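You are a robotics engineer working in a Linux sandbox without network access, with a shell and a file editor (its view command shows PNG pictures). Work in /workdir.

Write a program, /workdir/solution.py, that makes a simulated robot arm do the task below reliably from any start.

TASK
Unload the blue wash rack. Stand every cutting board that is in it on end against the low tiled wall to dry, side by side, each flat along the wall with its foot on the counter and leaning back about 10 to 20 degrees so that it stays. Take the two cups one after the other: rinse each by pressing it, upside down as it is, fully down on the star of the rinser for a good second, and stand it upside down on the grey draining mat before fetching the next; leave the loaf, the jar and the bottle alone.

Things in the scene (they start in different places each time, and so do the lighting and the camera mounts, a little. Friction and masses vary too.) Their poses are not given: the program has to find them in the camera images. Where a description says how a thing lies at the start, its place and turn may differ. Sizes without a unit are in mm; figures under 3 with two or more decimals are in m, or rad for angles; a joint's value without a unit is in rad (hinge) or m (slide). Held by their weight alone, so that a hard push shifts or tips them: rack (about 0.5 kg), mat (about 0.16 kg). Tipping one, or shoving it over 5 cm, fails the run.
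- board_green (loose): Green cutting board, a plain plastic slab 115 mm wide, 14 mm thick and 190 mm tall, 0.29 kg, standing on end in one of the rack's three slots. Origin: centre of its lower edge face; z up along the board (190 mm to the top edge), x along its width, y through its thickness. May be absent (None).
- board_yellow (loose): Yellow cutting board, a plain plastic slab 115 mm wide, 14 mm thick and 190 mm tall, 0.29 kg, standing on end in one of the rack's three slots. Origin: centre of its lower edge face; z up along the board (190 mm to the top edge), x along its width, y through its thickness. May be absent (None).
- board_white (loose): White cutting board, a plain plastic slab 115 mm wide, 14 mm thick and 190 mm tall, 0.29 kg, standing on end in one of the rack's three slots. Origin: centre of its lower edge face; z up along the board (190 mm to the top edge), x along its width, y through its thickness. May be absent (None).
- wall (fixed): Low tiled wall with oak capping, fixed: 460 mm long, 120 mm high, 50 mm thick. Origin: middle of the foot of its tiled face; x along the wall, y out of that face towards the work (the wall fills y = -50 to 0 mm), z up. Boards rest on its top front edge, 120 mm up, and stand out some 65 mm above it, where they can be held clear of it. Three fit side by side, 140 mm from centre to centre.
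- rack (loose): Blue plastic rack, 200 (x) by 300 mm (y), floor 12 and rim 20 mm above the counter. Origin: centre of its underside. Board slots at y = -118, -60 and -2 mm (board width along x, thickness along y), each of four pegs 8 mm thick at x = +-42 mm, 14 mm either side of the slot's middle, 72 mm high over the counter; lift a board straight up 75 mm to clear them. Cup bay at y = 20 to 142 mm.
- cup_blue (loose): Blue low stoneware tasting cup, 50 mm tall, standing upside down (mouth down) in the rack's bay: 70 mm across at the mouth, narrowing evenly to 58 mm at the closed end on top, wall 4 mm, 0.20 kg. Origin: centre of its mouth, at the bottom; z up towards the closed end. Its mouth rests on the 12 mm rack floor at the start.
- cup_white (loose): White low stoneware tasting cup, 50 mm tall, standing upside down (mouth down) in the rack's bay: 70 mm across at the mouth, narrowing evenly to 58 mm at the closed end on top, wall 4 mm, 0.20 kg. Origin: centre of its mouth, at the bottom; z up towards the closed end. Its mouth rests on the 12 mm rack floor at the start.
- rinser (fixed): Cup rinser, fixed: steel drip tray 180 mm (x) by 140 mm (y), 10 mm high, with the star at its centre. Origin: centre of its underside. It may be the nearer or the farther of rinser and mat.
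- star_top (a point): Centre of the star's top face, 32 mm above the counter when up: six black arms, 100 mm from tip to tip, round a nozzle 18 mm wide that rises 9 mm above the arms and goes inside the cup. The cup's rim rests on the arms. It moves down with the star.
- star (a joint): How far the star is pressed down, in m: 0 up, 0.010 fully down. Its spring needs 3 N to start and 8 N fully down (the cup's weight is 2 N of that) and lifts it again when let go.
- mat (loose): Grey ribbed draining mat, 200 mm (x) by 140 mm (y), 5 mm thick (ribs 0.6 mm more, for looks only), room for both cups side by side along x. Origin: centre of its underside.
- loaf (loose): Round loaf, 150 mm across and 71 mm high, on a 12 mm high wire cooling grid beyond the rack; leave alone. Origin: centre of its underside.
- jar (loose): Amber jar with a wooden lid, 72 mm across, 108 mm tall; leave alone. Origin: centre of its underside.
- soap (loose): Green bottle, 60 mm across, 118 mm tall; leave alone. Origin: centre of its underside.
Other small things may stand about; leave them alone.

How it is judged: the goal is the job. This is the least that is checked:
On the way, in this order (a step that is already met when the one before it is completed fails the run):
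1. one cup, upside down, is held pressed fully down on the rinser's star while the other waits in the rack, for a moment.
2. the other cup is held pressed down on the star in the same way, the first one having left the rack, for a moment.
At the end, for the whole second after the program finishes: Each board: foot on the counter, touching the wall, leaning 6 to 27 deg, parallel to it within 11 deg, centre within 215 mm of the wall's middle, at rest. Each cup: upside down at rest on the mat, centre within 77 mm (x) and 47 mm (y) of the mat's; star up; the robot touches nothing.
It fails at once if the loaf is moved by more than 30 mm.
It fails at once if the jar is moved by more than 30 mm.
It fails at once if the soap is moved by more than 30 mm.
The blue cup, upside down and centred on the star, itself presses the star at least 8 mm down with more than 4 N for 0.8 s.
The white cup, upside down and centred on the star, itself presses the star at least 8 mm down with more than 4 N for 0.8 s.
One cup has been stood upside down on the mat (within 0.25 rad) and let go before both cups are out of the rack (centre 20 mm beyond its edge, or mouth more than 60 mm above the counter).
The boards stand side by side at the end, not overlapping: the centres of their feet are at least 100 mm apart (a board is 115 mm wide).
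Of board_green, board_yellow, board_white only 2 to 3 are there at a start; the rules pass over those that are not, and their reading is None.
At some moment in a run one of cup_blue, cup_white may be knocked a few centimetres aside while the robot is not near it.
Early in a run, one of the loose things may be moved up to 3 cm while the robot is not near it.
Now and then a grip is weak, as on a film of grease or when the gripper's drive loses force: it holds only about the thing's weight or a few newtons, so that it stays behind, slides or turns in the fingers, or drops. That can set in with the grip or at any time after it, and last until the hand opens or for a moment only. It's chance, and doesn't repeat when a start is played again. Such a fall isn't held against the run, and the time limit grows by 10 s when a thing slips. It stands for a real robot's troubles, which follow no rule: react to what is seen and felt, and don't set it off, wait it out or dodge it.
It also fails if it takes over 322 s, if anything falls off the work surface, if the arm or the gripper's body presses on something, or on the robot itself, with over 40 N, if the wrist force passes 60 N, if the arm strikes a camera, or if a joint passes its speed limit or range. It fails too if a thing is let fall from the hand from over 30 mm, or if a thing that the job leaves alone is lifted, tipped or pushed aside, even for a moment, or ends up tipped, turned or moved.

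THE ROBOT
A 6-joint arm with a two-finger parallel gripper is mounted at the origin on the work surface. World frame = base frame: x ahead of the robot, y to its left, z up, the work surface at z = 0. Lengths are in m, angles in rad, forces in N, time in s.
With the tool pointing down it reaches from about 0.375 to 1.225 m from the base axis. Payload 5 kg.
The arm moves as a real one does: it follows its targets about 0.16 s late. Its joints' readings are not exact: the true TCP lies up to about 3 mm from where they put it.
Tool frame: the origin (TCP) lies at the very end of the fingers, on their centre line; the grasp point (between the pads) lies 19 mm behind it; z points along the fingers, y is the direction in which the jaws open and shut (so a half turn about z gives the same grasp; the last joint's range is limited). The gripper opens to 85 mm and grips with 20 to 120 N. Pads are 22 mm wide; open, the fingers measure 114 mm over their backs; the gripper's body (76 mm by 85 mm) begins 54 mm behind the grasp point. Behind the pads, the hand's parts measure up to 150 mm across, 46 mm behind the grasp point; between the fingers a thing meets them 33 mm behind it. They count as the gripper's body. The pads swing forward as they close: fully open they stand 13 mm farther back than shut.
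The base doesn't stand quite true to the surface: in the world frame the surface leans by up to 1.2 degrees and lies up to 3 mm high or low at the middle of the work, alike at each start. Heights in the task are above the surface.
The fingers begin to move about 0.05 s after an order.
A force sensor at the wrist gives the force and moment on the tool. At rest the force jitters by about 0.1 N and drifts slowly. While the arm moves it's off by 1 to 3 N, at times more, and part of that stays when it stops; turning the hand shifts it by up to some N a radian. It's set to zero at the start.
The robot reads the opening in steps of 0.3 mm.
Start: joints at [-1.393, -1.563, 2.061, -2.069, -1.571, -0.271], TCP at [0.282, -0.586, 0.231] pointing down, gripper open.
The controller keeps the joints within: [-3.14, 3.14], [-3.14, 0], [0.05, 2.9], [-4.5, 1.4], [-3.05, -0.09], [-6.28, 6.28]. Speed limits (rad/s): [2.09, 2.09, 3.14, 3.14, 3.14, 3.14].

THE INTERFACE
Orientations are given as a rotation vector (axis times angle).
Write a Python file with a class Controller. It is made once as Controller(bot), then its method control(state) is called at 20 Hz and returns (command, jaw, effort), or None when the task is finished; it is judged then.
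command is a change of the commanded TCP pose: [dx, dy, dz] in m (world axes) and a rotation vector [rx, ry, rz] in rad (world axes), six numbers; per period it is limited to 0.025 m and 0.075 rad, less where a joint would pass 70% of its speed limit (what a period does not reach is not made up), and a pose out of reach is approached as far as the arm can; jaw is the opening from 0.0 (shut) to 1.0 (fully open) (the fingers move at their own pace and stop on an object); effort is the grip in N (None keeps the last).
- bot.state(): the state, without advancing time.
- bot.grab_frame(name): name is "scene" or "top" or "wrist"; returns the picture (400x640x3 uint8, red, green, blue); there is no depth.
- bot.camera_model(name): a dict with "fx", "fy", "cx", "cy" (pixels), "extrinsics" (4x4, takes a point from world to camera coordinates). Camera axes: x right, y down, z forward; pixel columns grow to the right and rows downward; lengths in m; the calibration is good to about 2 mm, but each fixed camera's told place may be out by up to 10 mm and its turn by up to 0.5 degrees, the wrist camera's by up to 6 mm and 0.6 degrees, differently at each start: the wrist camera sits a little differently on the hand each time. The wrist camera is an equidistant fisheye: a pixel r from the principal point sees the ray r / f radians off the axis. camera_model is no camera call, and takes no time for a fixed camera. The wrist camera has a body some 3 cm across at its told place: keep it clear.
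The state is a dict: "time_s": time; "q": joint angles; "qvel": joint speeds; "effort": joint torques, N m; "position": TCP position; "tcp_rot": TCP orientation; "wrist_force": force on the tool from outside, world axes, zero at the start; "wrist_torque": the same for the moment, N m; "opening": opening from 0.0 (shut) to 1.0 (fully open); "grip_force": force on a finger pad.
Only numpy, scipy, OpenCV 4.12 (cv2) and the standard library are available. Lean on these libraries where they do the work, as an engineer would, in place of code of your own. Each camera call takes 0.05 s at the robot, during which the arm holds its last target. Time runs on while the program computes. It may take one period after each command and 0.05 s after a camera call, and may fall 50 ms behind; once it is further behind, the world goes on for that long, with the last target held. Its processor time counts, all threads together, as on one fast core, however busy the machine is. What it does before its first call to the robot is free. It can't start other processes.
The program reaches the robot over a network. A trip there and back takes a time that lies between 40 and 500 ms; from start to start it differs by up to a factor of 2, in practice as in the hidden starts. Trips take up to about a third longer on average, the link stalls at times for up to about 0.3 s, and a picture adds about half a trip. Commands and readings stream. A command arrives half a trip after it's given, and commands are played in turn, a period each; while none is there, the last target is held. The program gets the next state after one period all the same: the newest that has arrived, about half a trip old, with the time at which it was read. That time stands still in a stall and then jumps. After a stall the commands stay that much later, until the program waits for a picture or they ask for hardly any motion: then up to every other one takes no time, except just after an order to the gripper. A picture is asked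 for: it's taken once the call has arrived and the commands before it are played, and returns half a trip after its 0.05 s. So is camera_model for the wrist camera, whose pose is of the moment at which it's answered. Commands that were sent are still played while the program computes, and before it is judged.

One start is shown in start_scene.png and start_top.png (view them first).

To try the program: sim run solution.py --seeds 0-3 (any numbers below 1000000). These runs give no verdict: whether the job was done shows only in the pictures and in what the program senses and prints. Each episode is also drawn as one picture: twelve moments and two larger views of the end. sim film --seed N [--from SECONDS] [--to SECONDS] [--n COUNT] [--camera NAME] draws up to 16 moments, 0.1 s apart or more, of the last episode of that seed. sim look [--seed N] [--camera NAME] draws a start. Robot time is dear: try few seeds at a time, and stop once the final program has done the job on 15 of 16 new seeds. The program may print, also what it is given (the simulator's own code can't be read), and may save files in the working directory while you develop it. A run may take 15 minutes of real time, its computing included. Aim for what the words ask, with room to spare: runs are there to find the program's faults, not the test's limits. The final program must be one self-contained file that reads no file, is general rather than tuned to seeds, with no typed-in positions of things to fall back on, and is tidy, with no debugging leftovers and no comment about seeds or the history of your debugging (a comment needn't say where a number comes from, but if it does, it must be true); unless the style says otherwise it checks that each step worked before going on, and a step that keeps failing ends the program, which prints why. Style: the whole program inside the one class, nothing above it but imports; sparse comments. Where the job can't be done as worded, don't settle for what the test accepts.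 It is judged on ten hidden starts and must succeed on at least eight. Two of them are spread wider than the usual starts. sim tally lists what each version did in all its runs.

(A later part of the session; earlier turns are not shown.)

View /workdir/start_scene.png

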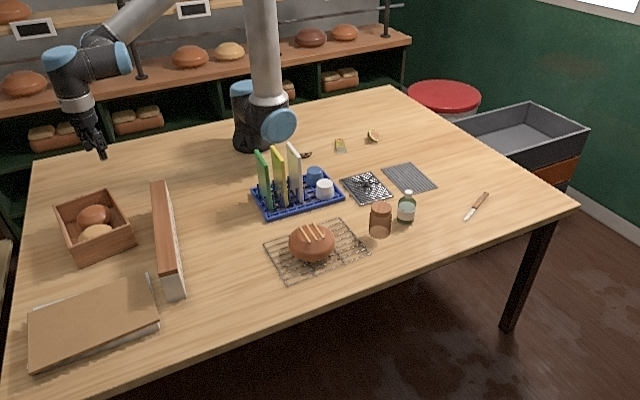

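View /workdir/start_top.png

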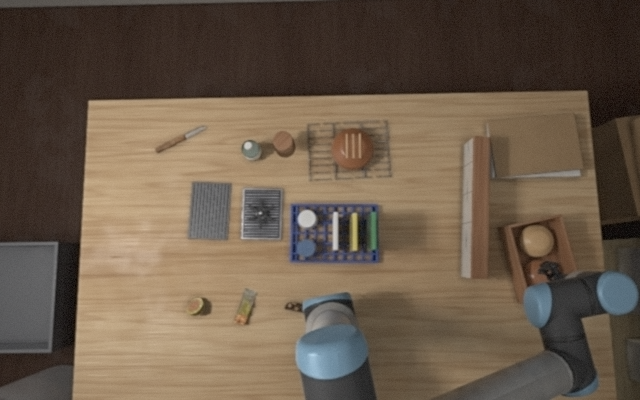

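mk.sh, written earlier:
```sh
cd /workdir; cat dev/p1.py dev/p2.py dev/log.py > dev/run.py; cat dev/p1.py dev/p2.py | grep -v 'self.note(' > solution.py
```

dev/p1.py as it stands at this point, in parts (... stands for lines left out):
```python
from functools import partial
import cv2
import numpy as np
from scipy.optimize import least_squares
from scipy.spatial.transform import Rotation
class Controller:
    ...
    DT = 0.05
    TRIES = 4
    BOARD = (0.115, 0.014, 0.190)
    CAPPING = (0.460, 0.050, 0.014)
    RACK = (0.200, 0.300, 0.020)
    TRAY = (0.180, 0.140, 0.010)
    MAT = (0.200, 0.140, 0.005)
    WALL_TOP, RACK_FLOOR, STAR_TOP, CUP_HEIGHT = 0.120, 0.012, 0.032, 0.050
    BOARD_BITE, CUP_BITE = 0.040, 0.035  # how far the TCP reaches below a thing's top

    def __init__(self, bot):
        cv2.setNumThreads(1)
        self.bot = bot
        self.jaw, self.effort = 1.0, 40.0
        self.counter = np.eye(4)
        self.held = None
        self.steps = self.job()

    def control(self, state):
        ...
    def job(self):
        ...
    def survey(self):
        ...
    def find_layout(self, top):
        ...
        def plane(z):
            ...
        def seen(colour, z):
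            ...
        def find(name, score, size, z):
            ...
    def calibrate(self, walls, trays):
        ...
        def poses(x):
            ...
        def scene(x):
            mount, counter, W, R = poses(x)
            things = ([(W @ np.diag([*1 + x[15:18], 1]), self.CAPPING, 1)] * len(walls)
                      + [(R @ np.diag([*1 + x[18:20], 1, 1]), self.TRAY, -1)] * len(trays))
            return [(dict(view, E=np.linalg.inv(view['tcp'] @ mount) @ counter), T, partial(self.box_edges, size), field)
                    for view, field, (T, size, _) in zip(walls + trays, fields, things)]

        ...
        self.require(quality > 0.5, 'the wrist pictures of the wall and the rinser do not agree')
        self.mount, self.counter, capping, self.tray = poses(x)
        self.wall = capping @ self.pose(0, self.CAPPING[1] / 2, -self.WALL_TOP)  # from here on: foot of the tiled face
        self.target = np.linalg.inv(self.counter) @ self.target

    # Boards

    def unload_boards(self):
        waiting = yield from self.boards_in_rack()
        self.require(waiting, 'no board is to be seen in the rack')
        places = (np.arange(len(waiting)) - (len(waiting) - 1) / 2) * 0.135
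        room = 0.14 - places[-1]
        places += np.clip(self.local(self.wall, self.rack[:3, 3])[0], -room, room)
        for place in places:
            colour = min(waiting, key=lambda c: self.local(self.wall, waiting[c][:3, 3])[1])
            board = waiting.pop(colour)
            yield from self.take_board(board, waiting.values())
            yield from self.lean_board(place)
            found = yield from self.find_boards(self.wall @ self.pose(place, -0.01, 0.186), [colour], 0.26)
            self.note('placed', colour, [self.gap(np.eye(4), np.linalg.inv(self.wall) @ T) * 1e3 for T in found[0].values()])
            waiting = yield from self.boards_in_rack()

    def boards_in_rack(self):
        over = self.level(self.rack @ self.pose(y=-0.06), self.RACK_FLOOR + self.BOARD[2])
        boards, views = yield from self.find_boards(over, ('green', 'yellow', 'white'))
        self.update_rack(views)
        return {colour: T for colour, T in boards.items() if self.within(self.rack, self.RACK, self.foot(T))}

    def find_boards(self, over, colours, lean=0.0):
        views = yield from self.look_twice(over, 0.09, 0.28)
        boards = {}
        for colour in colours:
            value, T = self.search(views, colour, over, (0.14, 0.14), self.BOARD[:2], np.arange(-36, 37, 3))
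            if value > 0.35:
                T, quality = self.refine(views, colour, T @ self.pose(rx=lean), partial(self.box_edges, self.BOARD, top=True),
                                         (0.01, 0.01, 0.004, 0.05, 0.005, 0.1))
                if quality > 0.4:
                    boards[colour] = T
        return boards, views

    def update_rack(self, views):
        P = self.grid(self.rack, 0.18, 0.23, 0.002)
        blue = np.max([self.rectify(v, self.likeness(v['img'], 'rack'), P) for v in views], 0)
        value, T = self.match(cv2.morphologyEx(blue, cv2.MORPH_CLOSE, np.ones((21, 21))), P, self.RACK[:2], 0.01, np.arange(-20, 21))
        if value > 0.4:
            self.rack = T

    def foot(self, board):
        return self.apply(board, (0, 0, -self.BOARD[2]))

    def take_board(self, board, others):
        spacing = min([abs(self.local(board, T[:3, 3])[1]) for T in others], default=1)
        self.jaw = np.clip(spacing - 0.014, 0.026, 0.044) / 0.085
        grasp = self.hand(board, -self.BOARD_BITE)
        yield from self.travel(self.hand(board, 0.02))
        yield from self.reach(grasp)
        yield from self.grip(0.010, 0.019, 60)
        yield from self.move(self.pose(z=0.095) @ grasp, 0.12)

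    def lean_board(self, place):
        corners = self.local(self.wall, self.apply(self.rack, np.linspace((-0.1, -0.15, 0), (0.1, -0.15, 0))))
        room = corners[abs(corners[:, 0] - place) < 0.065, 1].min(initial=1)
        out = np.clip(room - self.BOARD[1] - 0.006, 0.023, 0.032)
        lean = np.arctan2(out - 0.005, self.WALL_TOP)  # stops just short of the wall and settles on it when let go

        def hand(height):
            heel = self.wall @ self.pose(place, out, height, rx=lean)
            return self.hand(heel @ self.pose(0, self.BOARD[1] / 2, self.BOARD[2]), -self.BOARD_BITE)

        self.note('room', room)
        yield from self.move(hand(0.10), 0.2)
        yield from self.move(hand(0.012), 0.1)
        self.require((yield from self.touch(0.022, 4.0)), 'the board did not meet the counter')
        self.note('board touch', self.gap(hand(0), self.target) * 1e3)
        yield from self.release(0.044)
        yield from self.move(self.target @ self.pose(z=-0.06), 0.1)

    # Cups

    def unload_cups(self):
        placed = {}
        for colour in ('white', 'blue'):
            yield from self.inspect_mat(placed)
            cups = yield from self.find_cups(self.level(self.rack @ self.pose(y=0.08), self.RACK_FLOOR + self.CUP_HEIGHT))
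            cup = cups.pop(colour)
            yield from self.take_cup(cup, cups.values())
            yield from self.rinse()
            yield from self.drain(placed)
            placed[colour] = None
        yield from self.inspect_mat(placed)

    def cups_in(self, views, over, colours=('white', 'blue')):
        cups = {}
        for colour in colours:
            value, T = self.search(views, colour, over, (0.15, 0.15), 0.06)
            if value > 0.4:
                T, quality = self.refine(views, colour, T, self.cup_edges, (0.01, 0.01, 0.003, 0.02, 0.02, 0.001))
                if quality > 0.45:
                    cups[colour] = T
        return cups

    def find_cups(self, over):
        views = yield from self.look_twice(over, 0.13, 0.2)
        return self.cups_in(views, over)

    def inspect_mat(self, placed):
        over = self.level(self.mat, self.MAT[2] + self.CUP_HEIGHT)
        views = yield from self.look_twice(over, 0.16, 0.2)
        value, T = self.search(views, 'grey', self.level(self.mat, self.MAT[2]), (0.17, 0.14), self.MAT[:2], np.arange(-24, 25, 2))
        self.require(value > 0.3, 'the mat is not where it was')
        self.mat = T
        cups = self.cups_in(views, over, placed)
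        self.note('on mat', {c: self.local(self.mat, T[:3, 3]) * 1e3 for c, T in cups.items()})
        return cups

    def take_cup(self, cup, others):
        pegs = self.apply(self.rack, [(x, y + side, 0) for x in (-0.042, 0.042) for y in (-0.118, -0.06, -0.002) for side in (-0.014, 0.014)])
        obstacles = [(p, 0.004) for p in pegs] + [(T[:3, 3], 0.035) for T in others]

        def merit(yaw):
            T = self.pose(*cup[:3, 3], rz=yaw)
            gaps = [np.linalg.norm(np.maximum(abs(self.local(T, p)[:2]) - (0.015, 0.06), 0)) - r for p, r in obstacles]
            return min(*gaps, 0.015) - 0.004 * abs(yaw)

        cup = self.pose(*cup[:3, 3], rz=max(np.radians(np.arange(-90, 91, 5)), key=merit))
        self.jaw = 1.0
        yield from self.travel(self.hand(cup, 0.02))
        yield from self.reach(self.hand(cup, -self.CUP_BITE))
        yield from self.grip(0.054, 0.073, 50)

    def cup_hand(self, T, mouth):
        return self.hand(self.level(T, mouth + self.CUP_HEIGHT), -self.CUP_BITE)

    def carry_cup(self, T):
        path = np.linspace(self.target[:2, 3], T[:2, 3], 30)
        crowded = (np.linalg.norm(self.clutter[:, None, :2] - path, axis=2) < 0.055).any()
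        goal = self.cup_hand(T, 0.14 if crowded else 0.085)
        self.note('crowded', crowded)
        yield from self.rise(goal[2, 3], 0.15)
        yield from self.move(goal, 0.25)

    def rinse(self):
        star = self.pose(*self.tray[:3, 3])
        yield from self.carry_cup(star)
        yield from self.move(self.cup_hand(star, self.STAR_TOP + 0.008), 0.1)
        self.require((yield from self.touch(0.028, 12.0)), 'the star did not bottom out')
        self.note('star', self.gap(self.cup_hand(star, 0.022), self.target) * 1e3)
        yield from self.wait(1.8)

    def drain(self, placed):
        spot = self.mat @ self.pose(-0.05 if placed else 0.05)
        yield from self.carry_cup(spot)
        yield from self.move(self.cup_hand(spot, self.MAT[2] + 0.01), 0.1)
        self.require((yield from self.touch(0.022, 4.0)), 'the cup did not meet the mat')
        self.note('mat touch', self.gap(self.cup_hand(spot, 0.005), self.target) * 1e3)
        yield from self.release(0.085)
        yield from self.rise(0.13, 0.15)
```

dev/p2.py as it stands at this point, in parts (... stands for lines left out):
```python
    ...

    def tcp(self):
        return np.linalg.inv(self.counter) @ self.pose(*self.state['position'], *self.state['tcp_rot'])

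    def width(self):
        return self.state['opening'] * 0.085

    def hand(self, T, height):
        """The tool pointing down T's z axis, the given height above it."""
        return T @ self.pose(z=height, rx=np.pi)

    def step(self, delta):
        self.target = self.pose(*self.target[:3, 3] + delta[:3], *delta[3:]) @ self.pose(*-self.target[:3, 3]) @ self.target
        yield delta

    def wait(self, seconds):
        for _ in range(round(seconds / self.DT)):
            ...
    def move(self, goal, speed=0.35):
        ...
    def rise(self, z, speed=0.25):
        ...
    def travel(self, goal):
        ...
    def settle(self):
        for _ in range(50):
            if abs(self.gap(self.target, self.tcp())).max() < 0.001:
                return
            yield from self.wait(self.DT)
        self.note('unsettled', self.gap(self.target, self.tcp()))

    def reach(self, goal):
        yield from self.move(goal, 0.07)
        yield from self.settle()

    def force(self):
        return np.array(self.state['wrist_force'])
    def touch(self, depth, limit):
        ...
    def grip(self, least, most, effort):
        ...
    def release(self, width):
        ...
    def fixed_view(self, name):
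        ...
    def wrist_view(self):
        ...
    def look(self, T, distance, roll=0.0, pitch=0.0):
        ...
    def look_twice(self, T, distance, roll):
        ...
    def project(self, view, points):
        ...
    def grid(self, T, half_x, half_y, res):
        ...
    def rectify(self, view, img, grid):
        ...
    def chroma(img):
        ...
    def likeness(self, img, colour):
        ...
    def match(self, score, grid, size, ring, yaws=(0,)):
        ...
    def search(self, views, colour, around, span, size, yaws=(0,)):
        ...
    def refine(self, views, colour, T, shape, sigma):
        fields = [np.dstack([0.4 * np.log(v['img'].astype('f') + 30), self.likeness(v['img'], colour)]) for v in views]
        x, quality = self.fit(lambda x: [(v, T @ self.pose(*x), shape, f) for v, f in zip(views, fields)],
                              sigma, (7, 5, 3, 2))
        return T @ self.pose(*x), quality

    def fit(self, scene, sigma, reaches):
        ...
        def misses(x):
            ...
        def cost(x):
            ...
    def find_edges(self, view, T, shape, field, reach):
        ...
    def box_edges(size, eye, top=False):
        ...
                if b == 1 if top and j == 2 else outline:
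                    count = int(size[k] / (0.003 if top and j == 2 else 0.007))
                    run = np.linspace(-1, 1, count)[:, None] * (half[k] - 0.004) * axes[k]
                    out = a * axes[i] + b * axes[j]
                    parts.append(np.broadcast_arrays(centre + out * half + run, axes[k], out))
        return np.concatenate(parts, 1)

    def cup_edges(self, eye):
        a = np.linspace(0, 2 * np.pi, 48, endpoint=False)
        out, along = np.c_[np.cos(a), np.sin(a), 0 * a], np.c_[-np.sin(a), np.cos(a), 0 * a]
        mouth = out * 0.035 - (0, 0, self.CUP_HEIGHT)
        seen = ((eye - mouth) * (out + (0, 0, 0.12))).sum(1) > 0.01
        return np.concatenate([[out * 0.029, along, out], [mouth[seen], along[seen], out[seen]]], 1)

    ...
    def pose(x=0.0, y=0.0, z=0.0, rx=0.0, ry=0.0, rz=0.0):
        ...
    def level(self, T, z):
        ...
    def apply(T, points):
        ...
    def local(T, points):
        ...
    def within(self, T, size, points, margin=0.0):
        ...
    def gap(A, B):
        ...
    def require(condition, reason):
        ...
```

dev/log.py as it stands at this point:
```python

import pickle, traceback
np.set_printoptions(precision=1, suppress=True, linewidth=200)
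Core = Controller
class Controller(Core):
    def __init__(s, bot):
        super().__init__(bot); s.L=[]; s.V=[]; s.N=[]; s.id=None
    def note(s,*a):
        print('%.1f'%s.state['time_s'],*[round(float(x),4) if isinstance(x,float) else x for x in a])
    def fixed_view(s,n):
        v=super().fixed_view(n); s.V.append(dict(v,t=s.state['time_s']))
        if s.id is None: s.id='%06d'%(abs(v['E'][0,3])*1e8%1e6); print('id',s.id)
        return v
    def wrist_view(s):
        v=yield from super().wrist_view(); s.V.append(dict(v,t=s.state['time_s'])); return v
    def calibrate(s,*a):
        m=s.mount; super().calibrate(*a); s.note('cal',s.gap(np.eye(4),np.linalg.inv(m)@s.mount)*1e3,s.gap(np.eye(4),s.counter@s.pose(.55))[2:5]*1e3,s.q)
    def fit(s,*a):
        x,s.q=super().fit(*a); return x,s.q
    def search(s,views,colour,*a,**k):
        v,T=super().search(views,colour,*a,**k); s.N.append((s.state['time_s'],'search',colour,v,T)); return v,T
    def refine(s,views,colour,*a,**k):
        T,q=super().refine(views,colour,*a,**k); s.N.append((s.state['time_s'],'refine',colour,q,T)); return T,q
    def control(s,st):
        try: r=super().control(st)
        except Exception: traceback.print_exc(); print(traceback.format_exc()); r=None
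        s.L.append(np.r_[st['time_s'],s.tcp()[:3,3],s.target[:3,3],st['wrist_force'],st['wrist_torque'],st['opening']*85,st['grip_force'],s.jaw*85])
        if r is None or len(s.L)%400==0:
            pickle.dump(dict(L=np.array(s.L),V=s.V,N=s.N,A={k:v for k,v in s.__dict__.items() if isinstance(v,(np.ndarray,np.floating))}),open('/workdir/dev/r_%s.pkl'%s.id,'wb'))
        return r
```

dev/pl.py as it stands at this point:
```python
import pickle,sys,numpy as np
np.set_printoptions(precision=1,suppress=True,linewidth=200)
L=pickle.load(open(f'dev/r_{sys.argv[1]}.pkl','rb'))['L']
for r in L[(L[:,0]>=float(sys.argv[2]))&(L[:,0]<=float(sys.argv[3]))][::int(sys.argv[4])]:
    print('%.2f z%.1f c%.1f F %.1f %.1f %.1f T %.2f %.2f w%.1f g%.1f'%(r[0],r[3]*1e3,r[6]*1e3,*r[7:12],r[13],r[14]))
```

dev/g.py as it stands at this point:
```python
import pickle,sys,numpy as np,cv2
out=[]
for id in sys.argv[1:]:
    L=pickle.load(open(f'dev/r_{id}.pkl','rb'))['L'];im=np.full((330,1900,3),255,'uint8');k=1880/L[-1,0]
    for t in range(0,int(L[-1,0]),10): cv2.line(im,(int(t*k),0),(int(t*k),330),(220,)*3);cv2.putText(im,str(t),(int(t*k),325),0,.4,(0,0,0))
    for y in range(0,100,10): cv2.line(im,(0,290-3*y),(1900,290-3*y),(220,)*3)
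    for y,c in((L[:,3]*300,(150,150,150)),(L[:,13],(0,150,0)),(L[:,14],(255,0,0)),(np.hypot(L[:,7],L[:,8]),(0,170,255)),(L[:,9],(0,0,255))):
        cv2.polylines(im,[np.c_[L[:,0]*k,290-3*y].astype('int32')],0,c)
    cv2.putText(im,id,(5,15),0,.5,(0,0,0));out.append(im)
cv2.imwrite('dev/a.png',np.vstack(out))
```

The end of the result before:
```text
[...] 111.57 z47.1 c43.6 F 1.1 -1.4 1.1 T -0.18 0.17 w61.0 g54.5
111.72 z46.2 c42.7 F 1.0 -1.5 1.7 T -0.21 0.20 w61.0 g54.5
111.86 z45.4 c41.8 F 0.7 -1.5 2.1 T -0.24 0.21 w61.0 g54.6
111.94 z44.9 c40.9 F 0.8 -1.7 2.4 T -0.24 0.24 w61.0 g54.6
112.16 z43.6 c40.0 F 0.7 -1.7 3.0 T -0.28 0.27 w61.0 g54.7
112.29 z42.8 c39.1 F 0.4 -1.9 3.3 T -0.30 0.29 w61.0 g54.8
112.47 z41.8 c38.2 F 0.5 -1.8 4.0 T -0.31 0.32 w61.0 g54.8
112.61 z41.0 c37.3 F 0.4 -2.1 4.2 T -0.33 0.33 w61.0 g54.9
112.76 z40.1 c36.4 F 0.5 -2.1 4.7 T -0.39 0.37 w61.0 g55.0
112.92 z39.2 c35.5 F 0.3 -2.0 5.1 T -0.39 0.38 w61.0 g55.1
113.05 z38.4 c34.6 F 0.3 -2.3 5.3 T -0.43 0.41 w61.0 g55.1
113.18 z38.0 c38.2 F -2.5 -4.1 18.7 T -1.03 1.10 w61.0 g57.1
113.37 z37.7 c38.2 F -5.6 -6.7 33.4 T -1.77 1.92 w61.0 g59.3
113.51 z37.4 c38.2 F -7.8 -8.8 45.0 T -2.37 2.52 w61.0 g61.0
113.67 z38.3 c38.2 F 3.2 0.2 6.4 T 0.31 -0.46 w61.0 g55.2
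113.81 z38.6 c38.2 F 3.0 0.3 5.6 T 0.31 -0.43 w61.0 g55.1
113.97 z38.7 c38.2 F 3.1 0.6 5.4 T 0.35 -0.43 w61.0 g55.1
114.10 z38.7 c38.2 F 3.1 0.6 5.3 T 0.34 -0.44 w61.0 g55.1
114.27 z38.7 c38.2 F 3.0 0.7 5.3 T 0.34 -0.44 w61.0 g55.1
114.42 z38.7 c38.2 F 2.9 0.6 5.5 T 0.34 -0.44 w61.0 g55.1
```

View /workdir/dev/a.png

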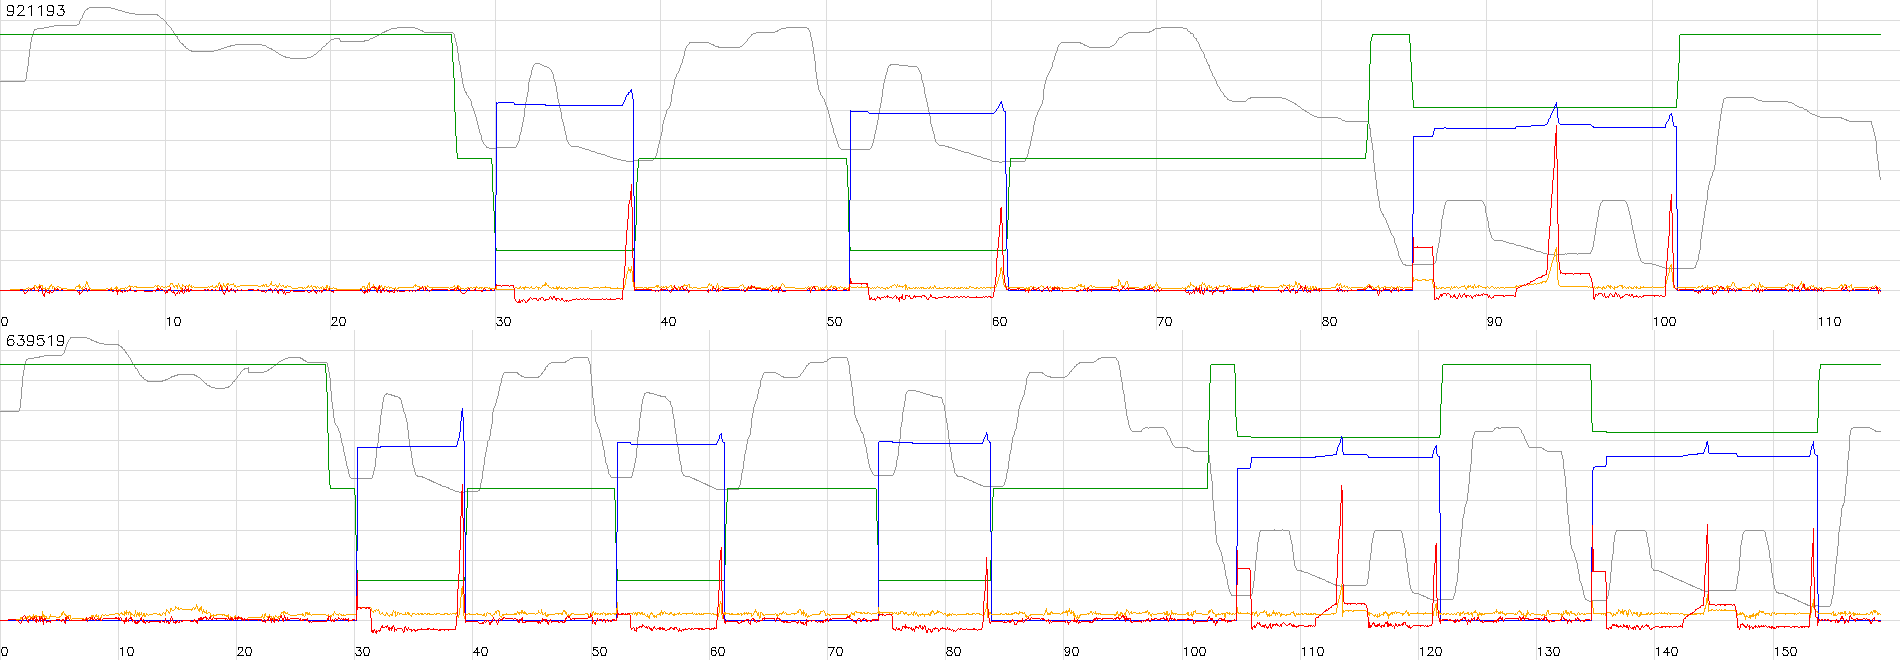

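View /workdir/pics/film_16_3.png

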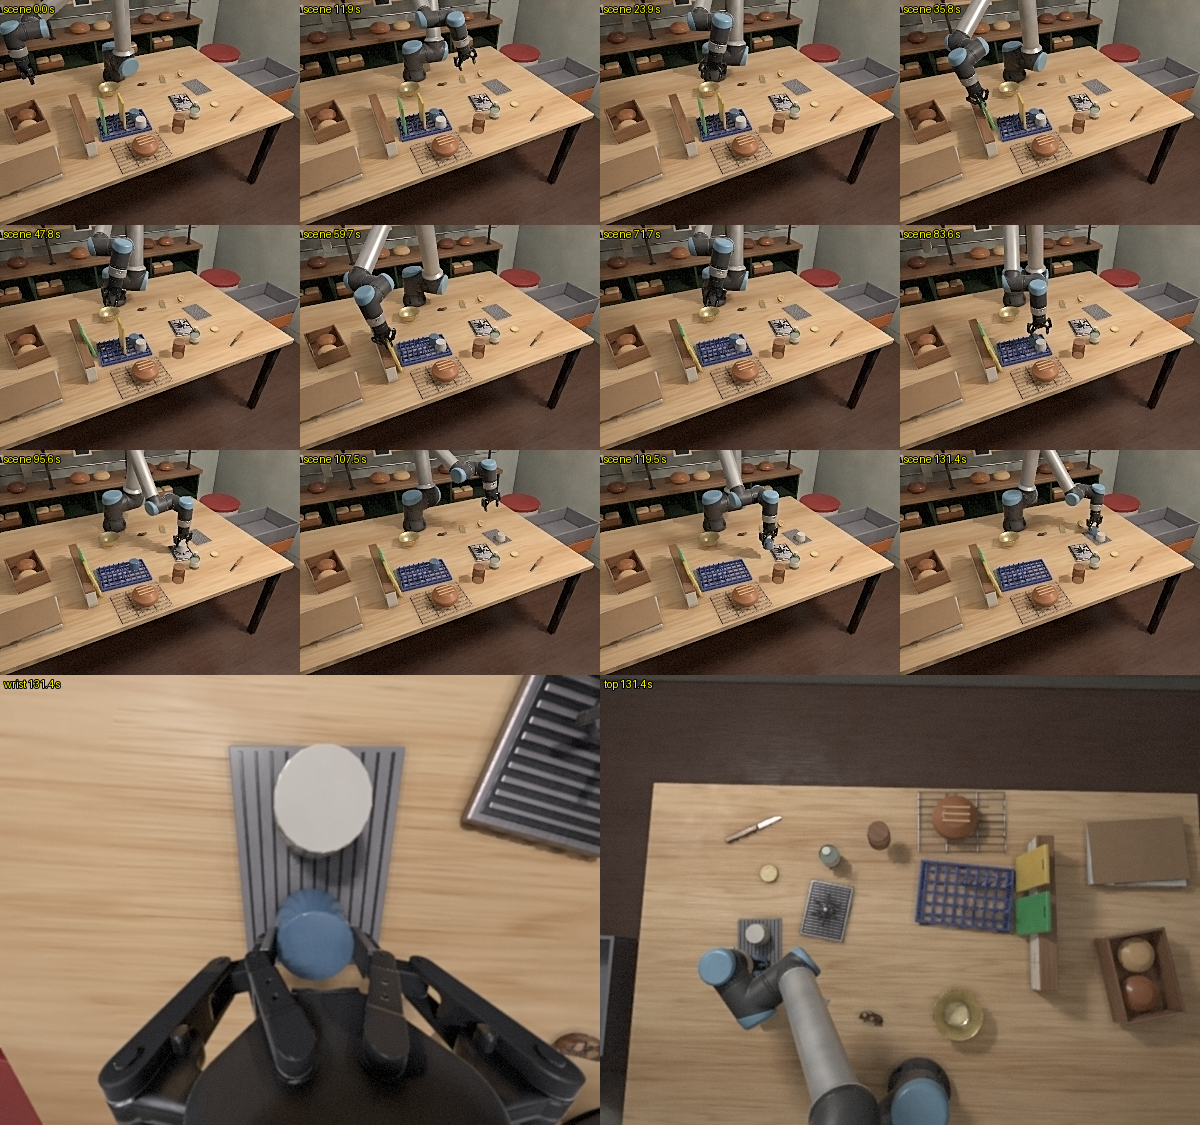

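```bash
cd /workdir; python3 - <<'E'
s=open('dev/p1.py').read()
a=s.index('    # Boards\n')
s=s[:a]+'''    # Boards

    def unload_boards(self):
        waiting = yield from self.boards_in_rack()
        self.require(waiting, 'no board is to be seen in the rack')
        rack_x = self.local(self.wall, self.rack[:3, 3])[0]
        first = max((-0.135, 0.135), key=lambda x: min(self.room_at(x), 0.055) - 0.01 * abs(x - rack_x))
        for place in (first, 0.0, -first):
            if waiting:
                colour = min(waiting, key=lambda c: self.local(self.wall, waiting[c][:3, 3])[1])
                yield from self.shelve_board(colour, waiting.pop(colour), waiting.values(), place)
                waiting = yield from self.boards_in_rack()
        self.require(not waiting, 'a board is still in the rack')

    def shelve_board(self, colour, board, others, place):
        for _ in range(self.TRIES):
            try:
                yield from self.take_board(colour, board, others)
                yield from self.lean_board(place)
                near = self.wall @ self.pose(place, -0.01)
            except self.Mishap as mishap:
                near = yield from self.back_off(f'{colour} board', mishap, 0.27)
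            board = yield from self.locate_board(colour, near)
            if self.leans_well(board, place):
                return
        raise RuntimeError(f'the {colour} board could not be stood against the wall')

    def boards_in_rack(self):
        over = self.level(self.rack @ self.pose(y=-0.06), self.RACK_FLOOR + self.BOARD[2])
        views = yield from self.look_twice(over, 0.09, 0.28)
        self.update_rack(views)
        found = {colour: self.board_in(views, colour, over, 0.0) for colour in ('green', 'yellow', 'white')}
        return {colour: T for colour, (quality, T) in found.items()
                if quality > 0.4 and self.within(self.rack, self.RACK, self.foot(T))}

    def locate_board(self, colour, near):
        views = yield from self.look_twice(self.level(near, 0.19), 0.1, 0.28)
        guesses = [self.board_in(views, colour, self.level(near, 0.186), 0.26)]
        if guesses[0][0] < 0.7:
            guesses += [self.board_in(views, colour, self.level(near, 0.006 + self.BOARD[2] * np.cos(lean)), lean)
                        for lean in np.linspace(-0.6, 0.6, 9)]
        quality, board = max(guesses, key=lambda guess: guess[0])
        self.require(quality > 0.4, f'the {colour} board is not standing where it can be gripped')
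        return board

    def board_in(self, views, colour, over, lean):
        value, T = self.search(views, colour, over, (0.14, 0.14), self.BOARD[:2], np.arange(-36, 37, 3))
        if value < 0.3:
            return 0.0, T
        return self.refine(views, colour, T @ self.pose(rx=lean), self.board_edges, (0.01, 0.01, 0.004, 0.05, 0.005, 0.1))

    def update_rack(self, views):
        grid = self.grid(self.rack, 0.18, 0.23, 0.002)
        blue = np.max([self.rectify(view, self.likeness(view['img'], 'rack'), grid) for view in views], 0)
        solid = cv2.morphologyEx(blue, cv2.MORPH_CLOSE, np.ones((21, 21)))
        value, T = self.match(solid, grid, self.RACK[:2], 0.01, np.arange(-20, 21))
        if value > 0.4:
            self.rack = T

    def foot(self, board):
        return self.apply(board, (0, 0, -self.BOARD[2]))

    def room_at(self, place):
        """Free counter between the wall and the rack, across one board's width."""
        rim = self.box_edges(self.RACK, (0, 0, 1))[0]
        x, y, _ = self.local(self.wall, self.apply(self.rack, rim)).T
        return y[abs(x - place) < 0.065].min(initial=1.0)

    def leans_well(self, board, place):
        x, y, z, lean, _, yaw = self.gap(np.eye(4), np.linalg.inv(self.wall) @ board)
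        off_wall = -self.local(board, self.apply(self.wall, (x, 0, self.WALL_TOP)))[1] - self.BOARD[1] / 2
        self.note('placed', np.array([x - place, off_wall, self.foot(board)[2]]) * 1e3, np.degrees([lean, yaw]), self.q)
        return (abs(x - place) < 0.016 and abs(off_wall) < 0.008 and self.foot(board)[2] < 0.011
                and 9 < np.degrees(lean) < 21 and abs(np.degrees(yaw)) < 6)

    def take_board(self, colour, board, others):
        foot = self.foot(board)
        board = self.pose(z=np.clip(self.ground(foot) - foot[2], -0.006, 0.006)) @ board
        spacing = min([abs(self.local(board, T[:3, 3])[1]) for T in others], default=1)
        self.set_width(np.clip(spacing - self.BOARD[1], 0.026, 0.044))
        yield from self.grasp(colour, board, self.board_edges, self.BOARD_BITE, (0.010, 0.019), 60)
        start = self.target
        yield from self.move(self.pose(z=0.02) @ start)
        slid, turned = yield from self.check_hold()
        if slid > 0.008 or turned > 0.15:
            yield from self.set_down(0.03)
            raise self.Mishap('slid in the fingers')
        yield from self.move(self.pose(z=0.095) @ start, 0.2)

    def lean_board(self, place):
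        out = np.clip(self.room_at(place) - self.BOARD[1] - 0.006, 0.023, 0.033)
        lean = np.arctan2(out - 0.005, self.WALL_TOP)  # stops just short of the wall and settles on it when let go
        board = self.wall @ self.pose(place, out, rx=lean) @ self.pose(0, self.BOARD[1] / 2, self.BOARD[2])
        self.note('room', self.room_at(place))
        yield from self.move(self.holding(board, 0.1), 0.3)
        yield from self.move(self.holding(board, 0.035), 0.2)
        slid, turned = yield from self.check_hold()
        doubt = 0.3 * slid + 0.03 * turned + 0.02 * (self.room_at(place) < 0.042)
        yield from self.move(self.holding(board, 0.008 + doubt), 0.1)
        yield from self.set_down(0.02 + slid + doubt)

    # Cups

    def unload_cups(self):
        near = dict.fromkeys(('white', 'blue'), self.rack @ self.pose(y=0.08))
        tries = dict.fromkeys(near, 0)
        rinsed = set()
        while True:
            drained = yield from self.inspect_mat(rinsed)
            near.update(drained)
            colour = next((c for c in near if c not in drained or not self.stands_well(drained[c])), None)
            if colour is None:
                return
            tries[colour] += 1
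            self.require(tries[colour] <= self.TRIES, f'the {colour} cup could not be rinsed and stood on the mat')
            drained.pop(colour, None)
            try:
                yield from self.take_cup(colour, near[colour])
                if colour not in rinsed:
                    yield from self.rinse()
                    rinsed.add(colour)
                    yield from self.leave_star()
                yield from self.drain(drained)
                near[colour] = self.mat
            except self.Mishap as mishap:
                near[colour] = yield from self.back_off(f'{colour} cup', mishap, 0.17)

    def cups_in(self, views, near, colours):
        cups = {}
        for colour in colours:
            value, T = max((self.search(views, colour, self.level(near, z), (0.16, 0.18), 0.06)
                            for z in (0.052, 0.062, 0.072, 0.082)), key=lambda found: found[0])
            if value > 0.4:
                quality, T = self.refine(views, colour, T, self.cup_edges, (0.01, 0.01, 0.004, 0.05, 0.05, 0.001))
                if quality > 0.45:
                    cups[colour] = T
        return cups

    def inspect_mat(self, colours):
        views = yield from self.look_twice(self.level(self.mat, self.CUP_HEIGHT), 0.16, 0.2)
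        value, self.mat = self.search(views, 'grey', self.mat, (0.17, 0.14), self.MAT[:2], np.arange(-24, 25, 2))
        self.require(value > 0.3, 'the mat is not where it was')
        return self.cups_in(views, self.mat, colours)

    def stands_well(self, cup):
        x, y, z = self.local(self.mat, cup[:3, 3])
        self.note('on mat', np.array([x, y, z]) * 1e3, cup[2, 2])
        return abs(x) < 0.067 and abs(y) < 0.037 and abs(z - self.CUP_HEIGHT) < 0.012 and cup[2, 2] > 0.97

    def ground(self, point):
        """Height of whatever a thing would stand on at this point."""
        for T, size, height in ((self.rack, self.RACK, self.RACK_FLOOR), (self.mat, self.MAT, self.MAT[2]),
                                (self.tray, (0.06, 0.06), self.STAR_TOP), (self.tray, self.TRAY, self.TRAY[2])):
            if self.within(T, size, point):
                return height
        return 0.0

    def take_cup(self, colour, near):
        views = yield from self.look_twice(self.level(near, 0.06), 0.14, 0.22)
        cups = self.cups_in(views, near, ('white', 'blue'))
        self.require(colour in cups, f'the {colour} cup is not standing upside down where it was left')
        cup = cups.pop(colour)
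        top = self.ground(cup[:3, 3]) + self.CUP_HEIGHT
        self.note('cup', colour, (cup[2, 3] - top) * 1e3, np.degrees(np.arccos(cup[2, 2])))
        if cup[2, 2] > 0.99 and abs(cup[2, 3] - top) < 0.009:
            cup = self.level(cup, top)
        cup = self.clearest_turn(cup, cups.values())
        self.set_width(0.085)
        yield from self.grasp(colour, cup, self.cup_edges, self.CUP_BITE, (0.054, 0.073), 40)
        yield from self.move(self.pose(z=0.015) @ self.target)
        slid, turned = yield from self.check_hold()
        if slid > 0.005 or turned > 0.2:
            yield from self.set_down(0.025)
            raise self.Mishap('slid in the fingers')

    def clearest_turn(self, cup, others):
        """The cup's pose, turned so that the open fingers keep clear of pegs, clutter and the other cup."""
        pegs = [(x, y + side, 0) for x in (-0.042, 0.042) for y in (-0.118, -0.06, -0.002) for side in (-0.014, 0.014)]
        obstacles = [(self.apply(self.rack, pegs), 0.004), (self.clutter, 0.0)] + [(T[None, :3, 3], 0.035) for T in others]

        def merit(T):
            flat = self.level(T, 0)
            gaps = [np.linalg.norm(np.maximum(abs(self.local(flat, points)[:, :2]) - (0.015, 0.06), 0), axis=1).min(initial=1) - r
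                    for points, r in obstacles]
            return min(*gaps, 0.015) + 0.004 * flat[0, 0]

        ahead = cup @ self.pose(rz=-np.arctan2(cup[1, 0], cup[0, 0]))
        return max((ahead @ self.pose(rz=yaw) for yaw in np.radians(np.arange(-90, 91, 5))), key=merit)

    def carry_cup(self, cup):
        """Bring the held cup above the pose `cup`, as low as the things on the way allow."""
        path = np.linspace(self.target[:2, 3], cup[:2, 3], 30)
        crowded = (np.linalg.norm(self.clutter[:, None, :2] - path, axis=2) < 0.055).any()
        above = self.holding(self.level(cup, self.CUP_HEIGHT), 0.14 if crowded else 0.08)
        self.note('crowded', crowded)
        yield from self.rise(above[2, 3])
        yield from self.move(above, 0.3)

    def rinse(self):
        cup = self.clearest_turn(self.level(self.tray, self.STAR_TOP + self.CUP_HEIGHT), [])
        yield from self.carry_cup(cup)
        yield from self.move(self.holding(cup, 0.02), 0.15)
        yield from self.check_hold()
        yield from self.move(self.holding(cup, 0.005), 0.1)
        rest = yield from self.resting_force()
        self.on_star, self.width_on_star = self.holding(cup, 0.0), self.width()
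        yield from self.push(rest + 2.5, 0.02, lead=0.004)
        yield from self.push(rest + 11.0, 0.028, lead=0.0014, seconds=1.5)
        self.note('star', (self.tcp()[2, 3] - self.on_star[2, 3]) * 1e3, self.state['wrist_force'][2] - rest, self.width())
        if self.tcp()[2, 3] > self.on_star[2, 3] - 0.003:
            yield from self.move(self.pose(z=0.01) @ self.target, 0.05)
            raise self.Mishap('did not take the star all the way down')

    def leave_star(self):
        """A cup that gave way in the fingers under the press is left on the star to be gripped afresh."""
        if abs(self.width() - self.width_on_star) > 0.0015 or self.state['grip_force'] < 0.4 * self.effort:
            yield from self.move(self.pose(z=0.011) @ self.target, 0.05)
            raise self.Mishap('gave way in the fingers')

    def drain(self, drained):
        cup = self.free_spot(drained.values())
        yield from self.carry_cup(cup)
        for colour, other in drained.items():
            value, T = self.search([(yield from self.wrist_view())], colour, self.level(other, 0.055), (0.1, 0.1), 0.06)
            self.note('other', value, self.gap(other, T)[:2] * 1e3)
            if value > 0.4 and np.linalg.norm(self.gap(other, T)[:2]) > 0.008:
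                cup = self.free_spot([T])
                yield from self.carry_cup(cup)
        yield from self.move(self.holding(cup, 0.025), 0.15)
        slid, turned = yield from self.check_hold()
        yield from self.move(self.holding(cup, 0.007 + 0.2 * slid + 0.02 * turned), 0.1)
        yield from self.set_down(0.03)

    def free_spot(self, others):
        def merit(spot):
            T = self.mat @ self.pose(*spot)
            apart = min([np.linalg.norm(self.gap(T, other)[:2]) for other in others], default=1)
            return 5 * min(apart, 0.092) - np.hypot(abs(spot[0]) - 0.048, spot[1]) + 0.01 * T[0, 3]

        spots = [(x, y) for x in np.linspace(-0.06, 0.06, 21) for y in np.linspace(-0.03, 0.03, 11)]
        return self.clearest_turn(self.mat @ self.pose(*max(spots, key=merit), self.CUP_HEIGHT), others)

    # Holding

    def grasp(self, colour, T, shape, bite, widths, effort):
        self.open_jaw = self.jaw
        yield from self.travel(self.hand(T, 0.025))
        yield from self.move(self.hand(T, -bite), 0.08)
        yield from self.settle()
        if np.linalg.norm(self.state['wrist_force']) > 15:
            raise self.Mishap('the fingers met something on the way in')
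        self.jaw, self.effort = 0.0, 25.0
        yield from self.wait(0.5)
        self.effort = effort
        yield from self.wait(0.3)
        view = yield from self.wrist_view()
        yield from self.wait(self.DT)
        self.note('grip', self.width(), self.state['grip_force'], self.state['wrist_force'])
        if not widths[0] < self.width() < widths[1]:
            raise self.Mishap('the fingers missed it')
        pose = np.linalg.inv(self.target) @ T
        self.held = dict(colour=colour, shape=shape, least=widths[0], gripped=pose, pose=pose)
        self.held['first_seen'] = self.see_held(view, pose, [(0, 0)], (0.003, 0.003, 0.003, 0.02, 0.02, 0.02))[1]

    def see_held(self, view, pose, starts, sigma):
        guesses = [self.target @ self.pose(z=-0.015, ry=turn) @ self.pose(z=0.015 + slide) @ pose for slide, turn in starts]
        quality, T = max((self.refine([view], self.held['colour'], T, self.held['shape'], sigma) for T in guesses),
                         key=lambda found: found[0])
        return quality, np.linalg.inv(self.target) @ T

    def check_hold(self):
        """Look how far the held thing has slid and turned since it was gripped, and allow for it from now on."""
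        view, held = (yield from self.wrist_view()), self.held
        sigma = (0.002, 0.0003, 0.005, 0.002, 0.05, 0.002)
        quality, pose = self.see_held(view, held['first_seen'], [(0, 0)], sigma)
        shift = self.gap(held['first_seen'], pose)
        self.note('hold', quality, shift * 1e3, self.width(), self.state['grip_force'])
        slid, turned = max(shift[2], 0), abs(shift[4])
        if quality > 0.5:
            held['pose'] = pose @ np.linalg.inv(held['first_seen']) @ held['gripped']
        return slid, turned

    def holding(self, T, height):
        """The tool pose that holds the thing the given height above the pose T."""
        return self.pose(z=height) @ T @ np.linalg.inv(self.held['pose'])

    def set_down(self, depth):
        rest = yield from self.resting_force()
        z0 = self.target[2, 3]  # self.note(
        yield from self.push(rest + 4.0, depth)
        self.note('set down after', (z0 - self.tcp()[2, 3]) * 1e3)
        yield from self.move(self.pose(z=self.tcp()[2, 3] - self.target[2, 3]) @ self.target)
        yield from self.release()
        yield from self.move(self.target @ self.pose(z=-0.06), 0.12)

    def release(self):
        self.held, self.jaw = None, self.open_jaw
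        yield from self.wait(0.8)

    def back_off(self, name, mishap, height):
        """Open the hand and lift it clear; returns where to look for the thing."""
        print(f'{name}: {mishap}')
        self.note('MISHAP')
        near = self.pose(*self.tcp()[:3, 3])
        yield from self.release()
        yield from self.rise(height, 0.12)
        return near

'''
s=s.replace('''    def __init__(self, bot):''','''    class Mishap(Exception):
        """A step went wrong in a way that a fresh look and another try may mend."""

    def __init__(self, bot):''')
s=s.replace("self.CAPPING, 1)]","self.CAPPING)]").replace("self.TRAY, -1)]","self.TRAY)]").replace("(T, size, _) in zip","(T, size) in zip")
open('dev/p1.py','w').write(s)
s=open('dev/p2.py').read()
a=s.index('    def reach(');b=s.index('    # Cameras')
s=s[:a]+'''    def resting_force(self):
        yield from self.settle()
        readings = []
        for _ in range(4):
            yield from self.wait(self.DT)
            readings.append(self.state['wrist_force'][2])
        return min(np.mean(readings), 2.0)  # more than this is already contact

    def push(self, force, depth, lead=0.0016, seconds=0.0):
        """Feel downwards until the force has been met for a while.

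        The target never leads the last reading by more than `lead`, which bounds the force however late the link is.
        """
        floor, since = self.target[2, 3] - depth, None
        for _ in range(round(25 / self.DT)):
            if self.state['wrist_force'][2] > force:
                since, sink = since or self.state['time_s'], 0.0
                if self.state['time_s'] - since >= seconds:
                    return
            elif self.target[2, 3] < floor:
                break
            else:
                since, sink = None, np.clip(self.target[2, 3] - self.tcp()[2, 3] + lead, 0, lead / 7)
            yield from self.step(np.array([0, 0, -sink, 0, 0, 0]))
        raise self.Mishap('nothing firm was felt below it')

'''+s[b:]
s=s.replace('''        yield delta
''','''        yield delta
        if self.held and self.width() < self.held['least']:
            raise self.Mishap('slipped out of the fingers')
''')
s=s.replace('''    def hand(self''','''    def set_width(self, width):
        self.jaw = width / 0.085

    def hand(self''')
s=s.replace("return T @ self.pose(*x), quality","return quality, T @ self.pose(*x)")
s=s.replace('''    def cup_edges(''','''    def board_edges(self, eye):
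        return self.box_edges(self.BOARD, eye, top=True)

    def cup_edges(''')
open('dev/p2.py','w').write(s)
s=open('dev/log.py').read()
s=s.replace("T,q=super().refine","q,T=super().refine").replace("return T,q","return q,T")
a=s.index("        if r is None or")
s=s[:a]+'''        if r is None or len(s.L)>=4:
            with open('/workdir/dev/r_%s.pkl'%s.id,'ab') as f: pickle.dump(dict(L=s.L,V=s.V,N=s.N),f)
            s.L=[];s.V=[];s.N=[]
        return r
'''
s=s.replace("print('id',s.id)","print('id',s.id); open('/workdir/dev/r_%s.pkl'%s.id,'wb')")
s=s.replace("v=yield from super().wrist_view(); s.V.append(dict(v,t=s.state['time_s']))","v=yield from super().wrist_view(); s.V.append(dict(v,t=s.state['time_s'],jaw=s.jaw,held=s.held and {k:x for k,x in s.held.items() if k!='shape'},A={k:v for k,v in s.__dict__.items() if isinstance(v,(np.ndarray,np.floating)) and k!='clutter'}))")
open('dev/log.py','w').write(s)
open('dev/ld.py','w').write('''import pickle,numpy as np
def load(id):
    D=dict(L=[],V=[],N=[]);f=open(f'/workdir/dev/r_{id}.pkl','rb')
    while True:
        try:d=pickle.load(f)
        except Exception:break
        for k in D:D[k]+=list(d[k])
    D['L']=np.array(D['L']);return D
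''')
E
sed -i "s/pickle.load(open(f'dev\/r_{sys.argv\[1\]}.pkl','rb'))/load(sys.argv[1])/; s/pickle.load(open(f'dev\/r_{id}.pkl','rb'))/load(id)/; 1i from ld import load" dev/pl.py dev/g.py
sh dev/mk.sh; time sim run dev/run.py --seeds 5-8
```

```text
seed 5: ran (143.4 s, 4.28 s of it while the program computed)
  peaks (forces smoothed over 0.04 s; joint_speed as a share of its limit): {'wrist_N': 26.7, 'joint_speed': 0.47}
  printed:
    id 546364
    20.0 cal [-1.4  6.1 -2.1  0.7 -1.3 -0.3] [ 2.9  8.1 -9.5] 0.9419
    30.2 grip 0.0133 59.6269 [-1.   0.9  4.3]
    30.9 hold 0.7119 [-0.   0.   0.3 -0.2 -0.6  0.2] 0.0133 58.1795
    31.9 room 0.1633
    34.1 hold 0.7797 [  1.1   0.3   1.3   0.3 -13.8   1.1] 0.0133 58.3276
    37.9 set down after 8.7267
    43.1 placed [ 2.9 -3.7 -6.7] [13.2  0.6] 0.5036
    51.5 grip 0.0133 58.3567 [-0.1  1.9  2.8]
    52.3 hold 0.8421 [ 0.2  0.2  3.2  0.  -2.2  0.2] 0.0133 57.7926
    53.2 room 0.1646
    55.7 hold 0.9259 [-0.8  0.1 -0.6  0.2 -4.8  0.4] 0.0133 57.8687
    59.6 set down after 10.0312
    64.8 placed [ 2.9 -2.8 -3.8] [16.   0.7] 0.8007
    75.8 cup white 0.2367 0.741
    81.9 unsettled [ 0. -0.  0. -0. -0.  0.]
    82.2 grip 0.0613 39.8571 [-5.9  0.1 17.6]
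    82.9 hold 0.7 [-0.1 -0.1  0.6  0.3 -5.  -0. ] 0.061 43.3748
    82.9 crowded False
    87.3 hold 0.65 [ 0.3  0.2 -0.5 -0.4  0.9 -0. ] 0.061 43.3785
    93.3 star -7.1548 22.3275 0.061
    93.3 crowded False
    96.4 hold 0.625 [ 0.2  0.1  0.6 -0.4 -3.6 -0. ] 0.061 43.4381
    100.7 set down after 10.63
    105.9 on mat [46.9  0.3 45.8] 0.9996
    109.4 cup blue -2.4163 0.857
    115.5 unsettled [ 0. -0.  0. -0. -0. -0.]
    115.8 grip 0.0616 40.1865 [-5.5 -0.1 15.7]
    116.5 hold 0.525 [  0.8  -0.   -2.5   0.2 -12.5  -0. ] 0.0613 43.3433
    116.5 crowded False
    120.8 hold 0.55 [-0.5 -0.   4.1 -0.2 -0.2 -0. ] 0.0613 43.3445
    127.1 star -12.6026 21.8325 0.0613
    127.1 crowded False
    129.9 other 0.7468 [0. 0.]
    131.1 hold 0.625 [-0.  -0.1  2.3  0.1 -5.2 -0. ] 0.0613 43.3969
    136.2 set down after 14.3347
    141.4 on mat [46.9  0.2 45.8] 0.9997
    141.4 on mat [-48.6   0.2  42.8] 0.9999
    Done: the boards lean on the wall and the rinsed cups stand on the mat.
seed 6: ran (94.5 s, 5.27 s of it while the program computed)
  peaks (forces smoothed over 0.04 s; joint_speed as a share of its limit): {'wrist_N': 59.98, 'joint_speed': 0.49}
  printed:
    id 778221
    18.6 cal [-1.6  0.1  0.8  2.1  1.3  2. ] [  3.4  14.4 -10.5] 0.9361
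    27.3 grip 0.0133 60.6589 [-2.3 -0.5  2.5]
    28.1 hold 0.9592 [-0.2  0.1  1.  -0.   2.8  0.1] 0.0133 59.7821
    29.0 room 0.0809
    30.7 hold 0.6735 [ 0.3 -0.1  0.1 -0.   2.1 -0.2] 0.0133 59.7151
    33.8 set down after 6.6502
    39.0 placed [-0.4 -0.4 -0.2] [13.8 -0.1] 0.964
    46.4 grip 0.0133 60.5794 [-2.2  2.6  4.4]
    47.1 hold 0.8889 [-0.2  0.2  2.2 -0.   2.1  0.3] 0.0133 59.3374
    47.9 room 0.0846
    50.1 hold 0.7636 [  1.4   0.3   3.2   0.1 -16.5   0.7] 0.0133 59.4449
    54.6 set down after 12.1472
    59.7 placed [  3.6 -33.2  -4. ] [-16.6  -0.2] 0.5435
    green board: the fingers met something on the way in
    63.2 MISHAP
    68.7 placed [ 5.3 -1.3 -2.2] [30.4 -1. ] 0.6196
    74.5 unsettled [ 0. -0.  0. -0. -0. -0.]
    green board: the fingers met something on the way in
    74.5 MISHAP
    80.3 placed [ 2.5 -1.7 -2.8] [30.6 -1.3] 0.7428
    86.0 unsettled [ 0. -0.  0. -0. -0. -0.]
    green board: the fingers met something on the way in
    86.0 MISHAP
    91.8 placed [ 2.  -1.5 -3.1] [30.3 -1.7] 0.7065
    Stopped: the green board could not be stood against the wall
seed 7: ran (168.72 s, 2.8 s of it while the program computed)
  peaks (forces smoothed over 0.04 s; joint_speed as a share of its limit): {'wrist_N': 22.31, 'joint_speed': 0.47}
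  printed:
    id 677308
    21.7 cal [ 2.4  1.  -1.9  4.2 -2.8  0.5] [  3.5   7.2 -10.6] 0.9255
    31.9 grip 0.0133 59.3553 [-1.2  0.7  1.8]
    32.7 hold 0.9592 [-2.2  0.1  0.5  0.  -8.   0.2] 0.0133 58.814
    33.8 room 0.1824
    36.1 hold 0.8824 [  0.7   0.4   0.8  -0.  -14.1   0.5] 0.0133 58.9078
    41.0 set down after 10.82
    46.6 placed [ 1.4 -4.3 -7.8] [13.   0.4] 0.7246
    55.3 grip 0.0133 60.1833 [-1.1  0.3  1.4]
    56.1 hold 0.8431 [-0.  -0.   0.2  0.  -1.5  0.1] 0.0133 59.7754
    57.2 room 0.1931
    60.1 hold 0.7755 [  1.6  -0.3  -9.6   0.2 -43.4  -0. ] 0.0133 59.698
    63.6 unsettled [ 0. -0.  0. -0. -0. -0.]
    63.8 set down after -1.197
    69.3 placed [8.  0.3 0.7] [17.2 -0.1] 0.7971
    81.8 cup white -0.7594 0.8079
    88.1 unsettled [ 0. -0.  0. -0. -0. -0.]
    88.5 grip 0.0613 33.6611 [-0.8  0.7  6.3]
    89.3 hold 0.45 [  2.1   0.    7.7  -0.1 -22.6  -0. ] 0.0582 33.6547
    90.3 set down after -0.1874
    white cup: slid in the fingers
    92.0 MISHAP
    101.2 cup white -1.5503 0.7933
    105.4 grip 0.061 39.9871 [-6.5  0.6 16.3]
    106.2 hold 0.5 [ 0.3  0.  -0.3 -0.1 -0.7 -0. ] 0.061 43.4196
    106.2 crowded False
    109.9 hold 0.575 [-0.9 -0.1  0.2  0.1 14.2  0.1] 0.061 43.4209
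    116.8 star -8.0186 23.3263 0.061
    116.8 crowded False
    119.6 hold 0.65 [-0.1 -0.   0.9  0.3 -6.9 -0. ] 0.061 43.4681
    124.3 set down after 10.3839
    130.0 on mat [48.1  0.2 46. ] 1.0
    134.1 cup blue -3.8351 0.6437
    140.3 unsettled [ 0. -0.  0. -0. -0.  0.]
    140.8 grip 0.0613 40.4909 [-4.9  1.1 13.7]
    141.6 hold 0.425 [-0.2  0.   1.1 -0.1 -7.   0.1] 0.061 43.3395
    141.6 crowded False
    145.5 hold 0.45 [ 0.2 -0.2  0.5  0.3 23.9 -0.2] 0.061 43.3383
    152.5 star -8.3813 22.9648 0.061
    152.5 crowded False
    154.6 other 0.8269 [ 2.  -0.2]
    156.0 hold 0.55 [ 0.3 -0.2  0.7  0.5 23.9 -0.2] 0.061 43.3842
    161.0 set down after 11.6934
    166.7 on mat [48.1  0.2 46.1] 1.0
    166.7 on mat [-48.2  -0.2  49.2] 0.9998
    Done: the boards lean on the wall and the rinsed cups stand on the mat.
seed 8: stopped at 58.47 s: the force at the wrist passed 60 N (58.47 s, 3.41 s of it while the program computed)
  peaks (forces smoothed over 0.04 s; joint_speed as a share of its limit): {'wrist_N': 65.5, 'joint_speed': 0.47}
  printed:
    id 870640
    19.1 cal [ 0.2 -0.7  0.2  1.9 -0.1  1.1] [  2.1  10.4 -14.4] 0.9878
    28.6 grip 0.0133 60.4545 [ 3.4 -1.2  0.8]
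    29.3 hold 0.825 [ 0.8  0.3  4.8  0.1 -6.8  0.3] 0.0133 60.1125
    30.3 room 0.1399
    32.2 hold 0.625 [  0.5   0.5   7.   -0.3 -12.6   0.9] 0.0133 59.9949
    37.1 set down after 15.8825
    42.3 placed [  5.1 -27.6  -3.9] [-13.4   0. ] 0.5616
    49.3 unsettled [ 0.  0. -0.  0. -0.  0.]
    49.6 grip 0.0329 51.4179 [ 1.  27.4 15.5]
    green board: the fingers missed it
    49.6 MISHAP
    55.0 placed [-2.2 20.7  4. ] [36.6 -2.5] 0.5109
seed 5 drawn, picture: /workdir/pics/film_20_5.png
seed 6 drawn, picture: /workdir/pics/film_20_6.png
seed 7 drawn, picture: /workdir/pics/film_20_7.png
seed 8 drawn, picture: /workdir/pics/film_20_8.png
4 run

real	6m17.238s
user	0m0.036s
sys	0m0.008s
```

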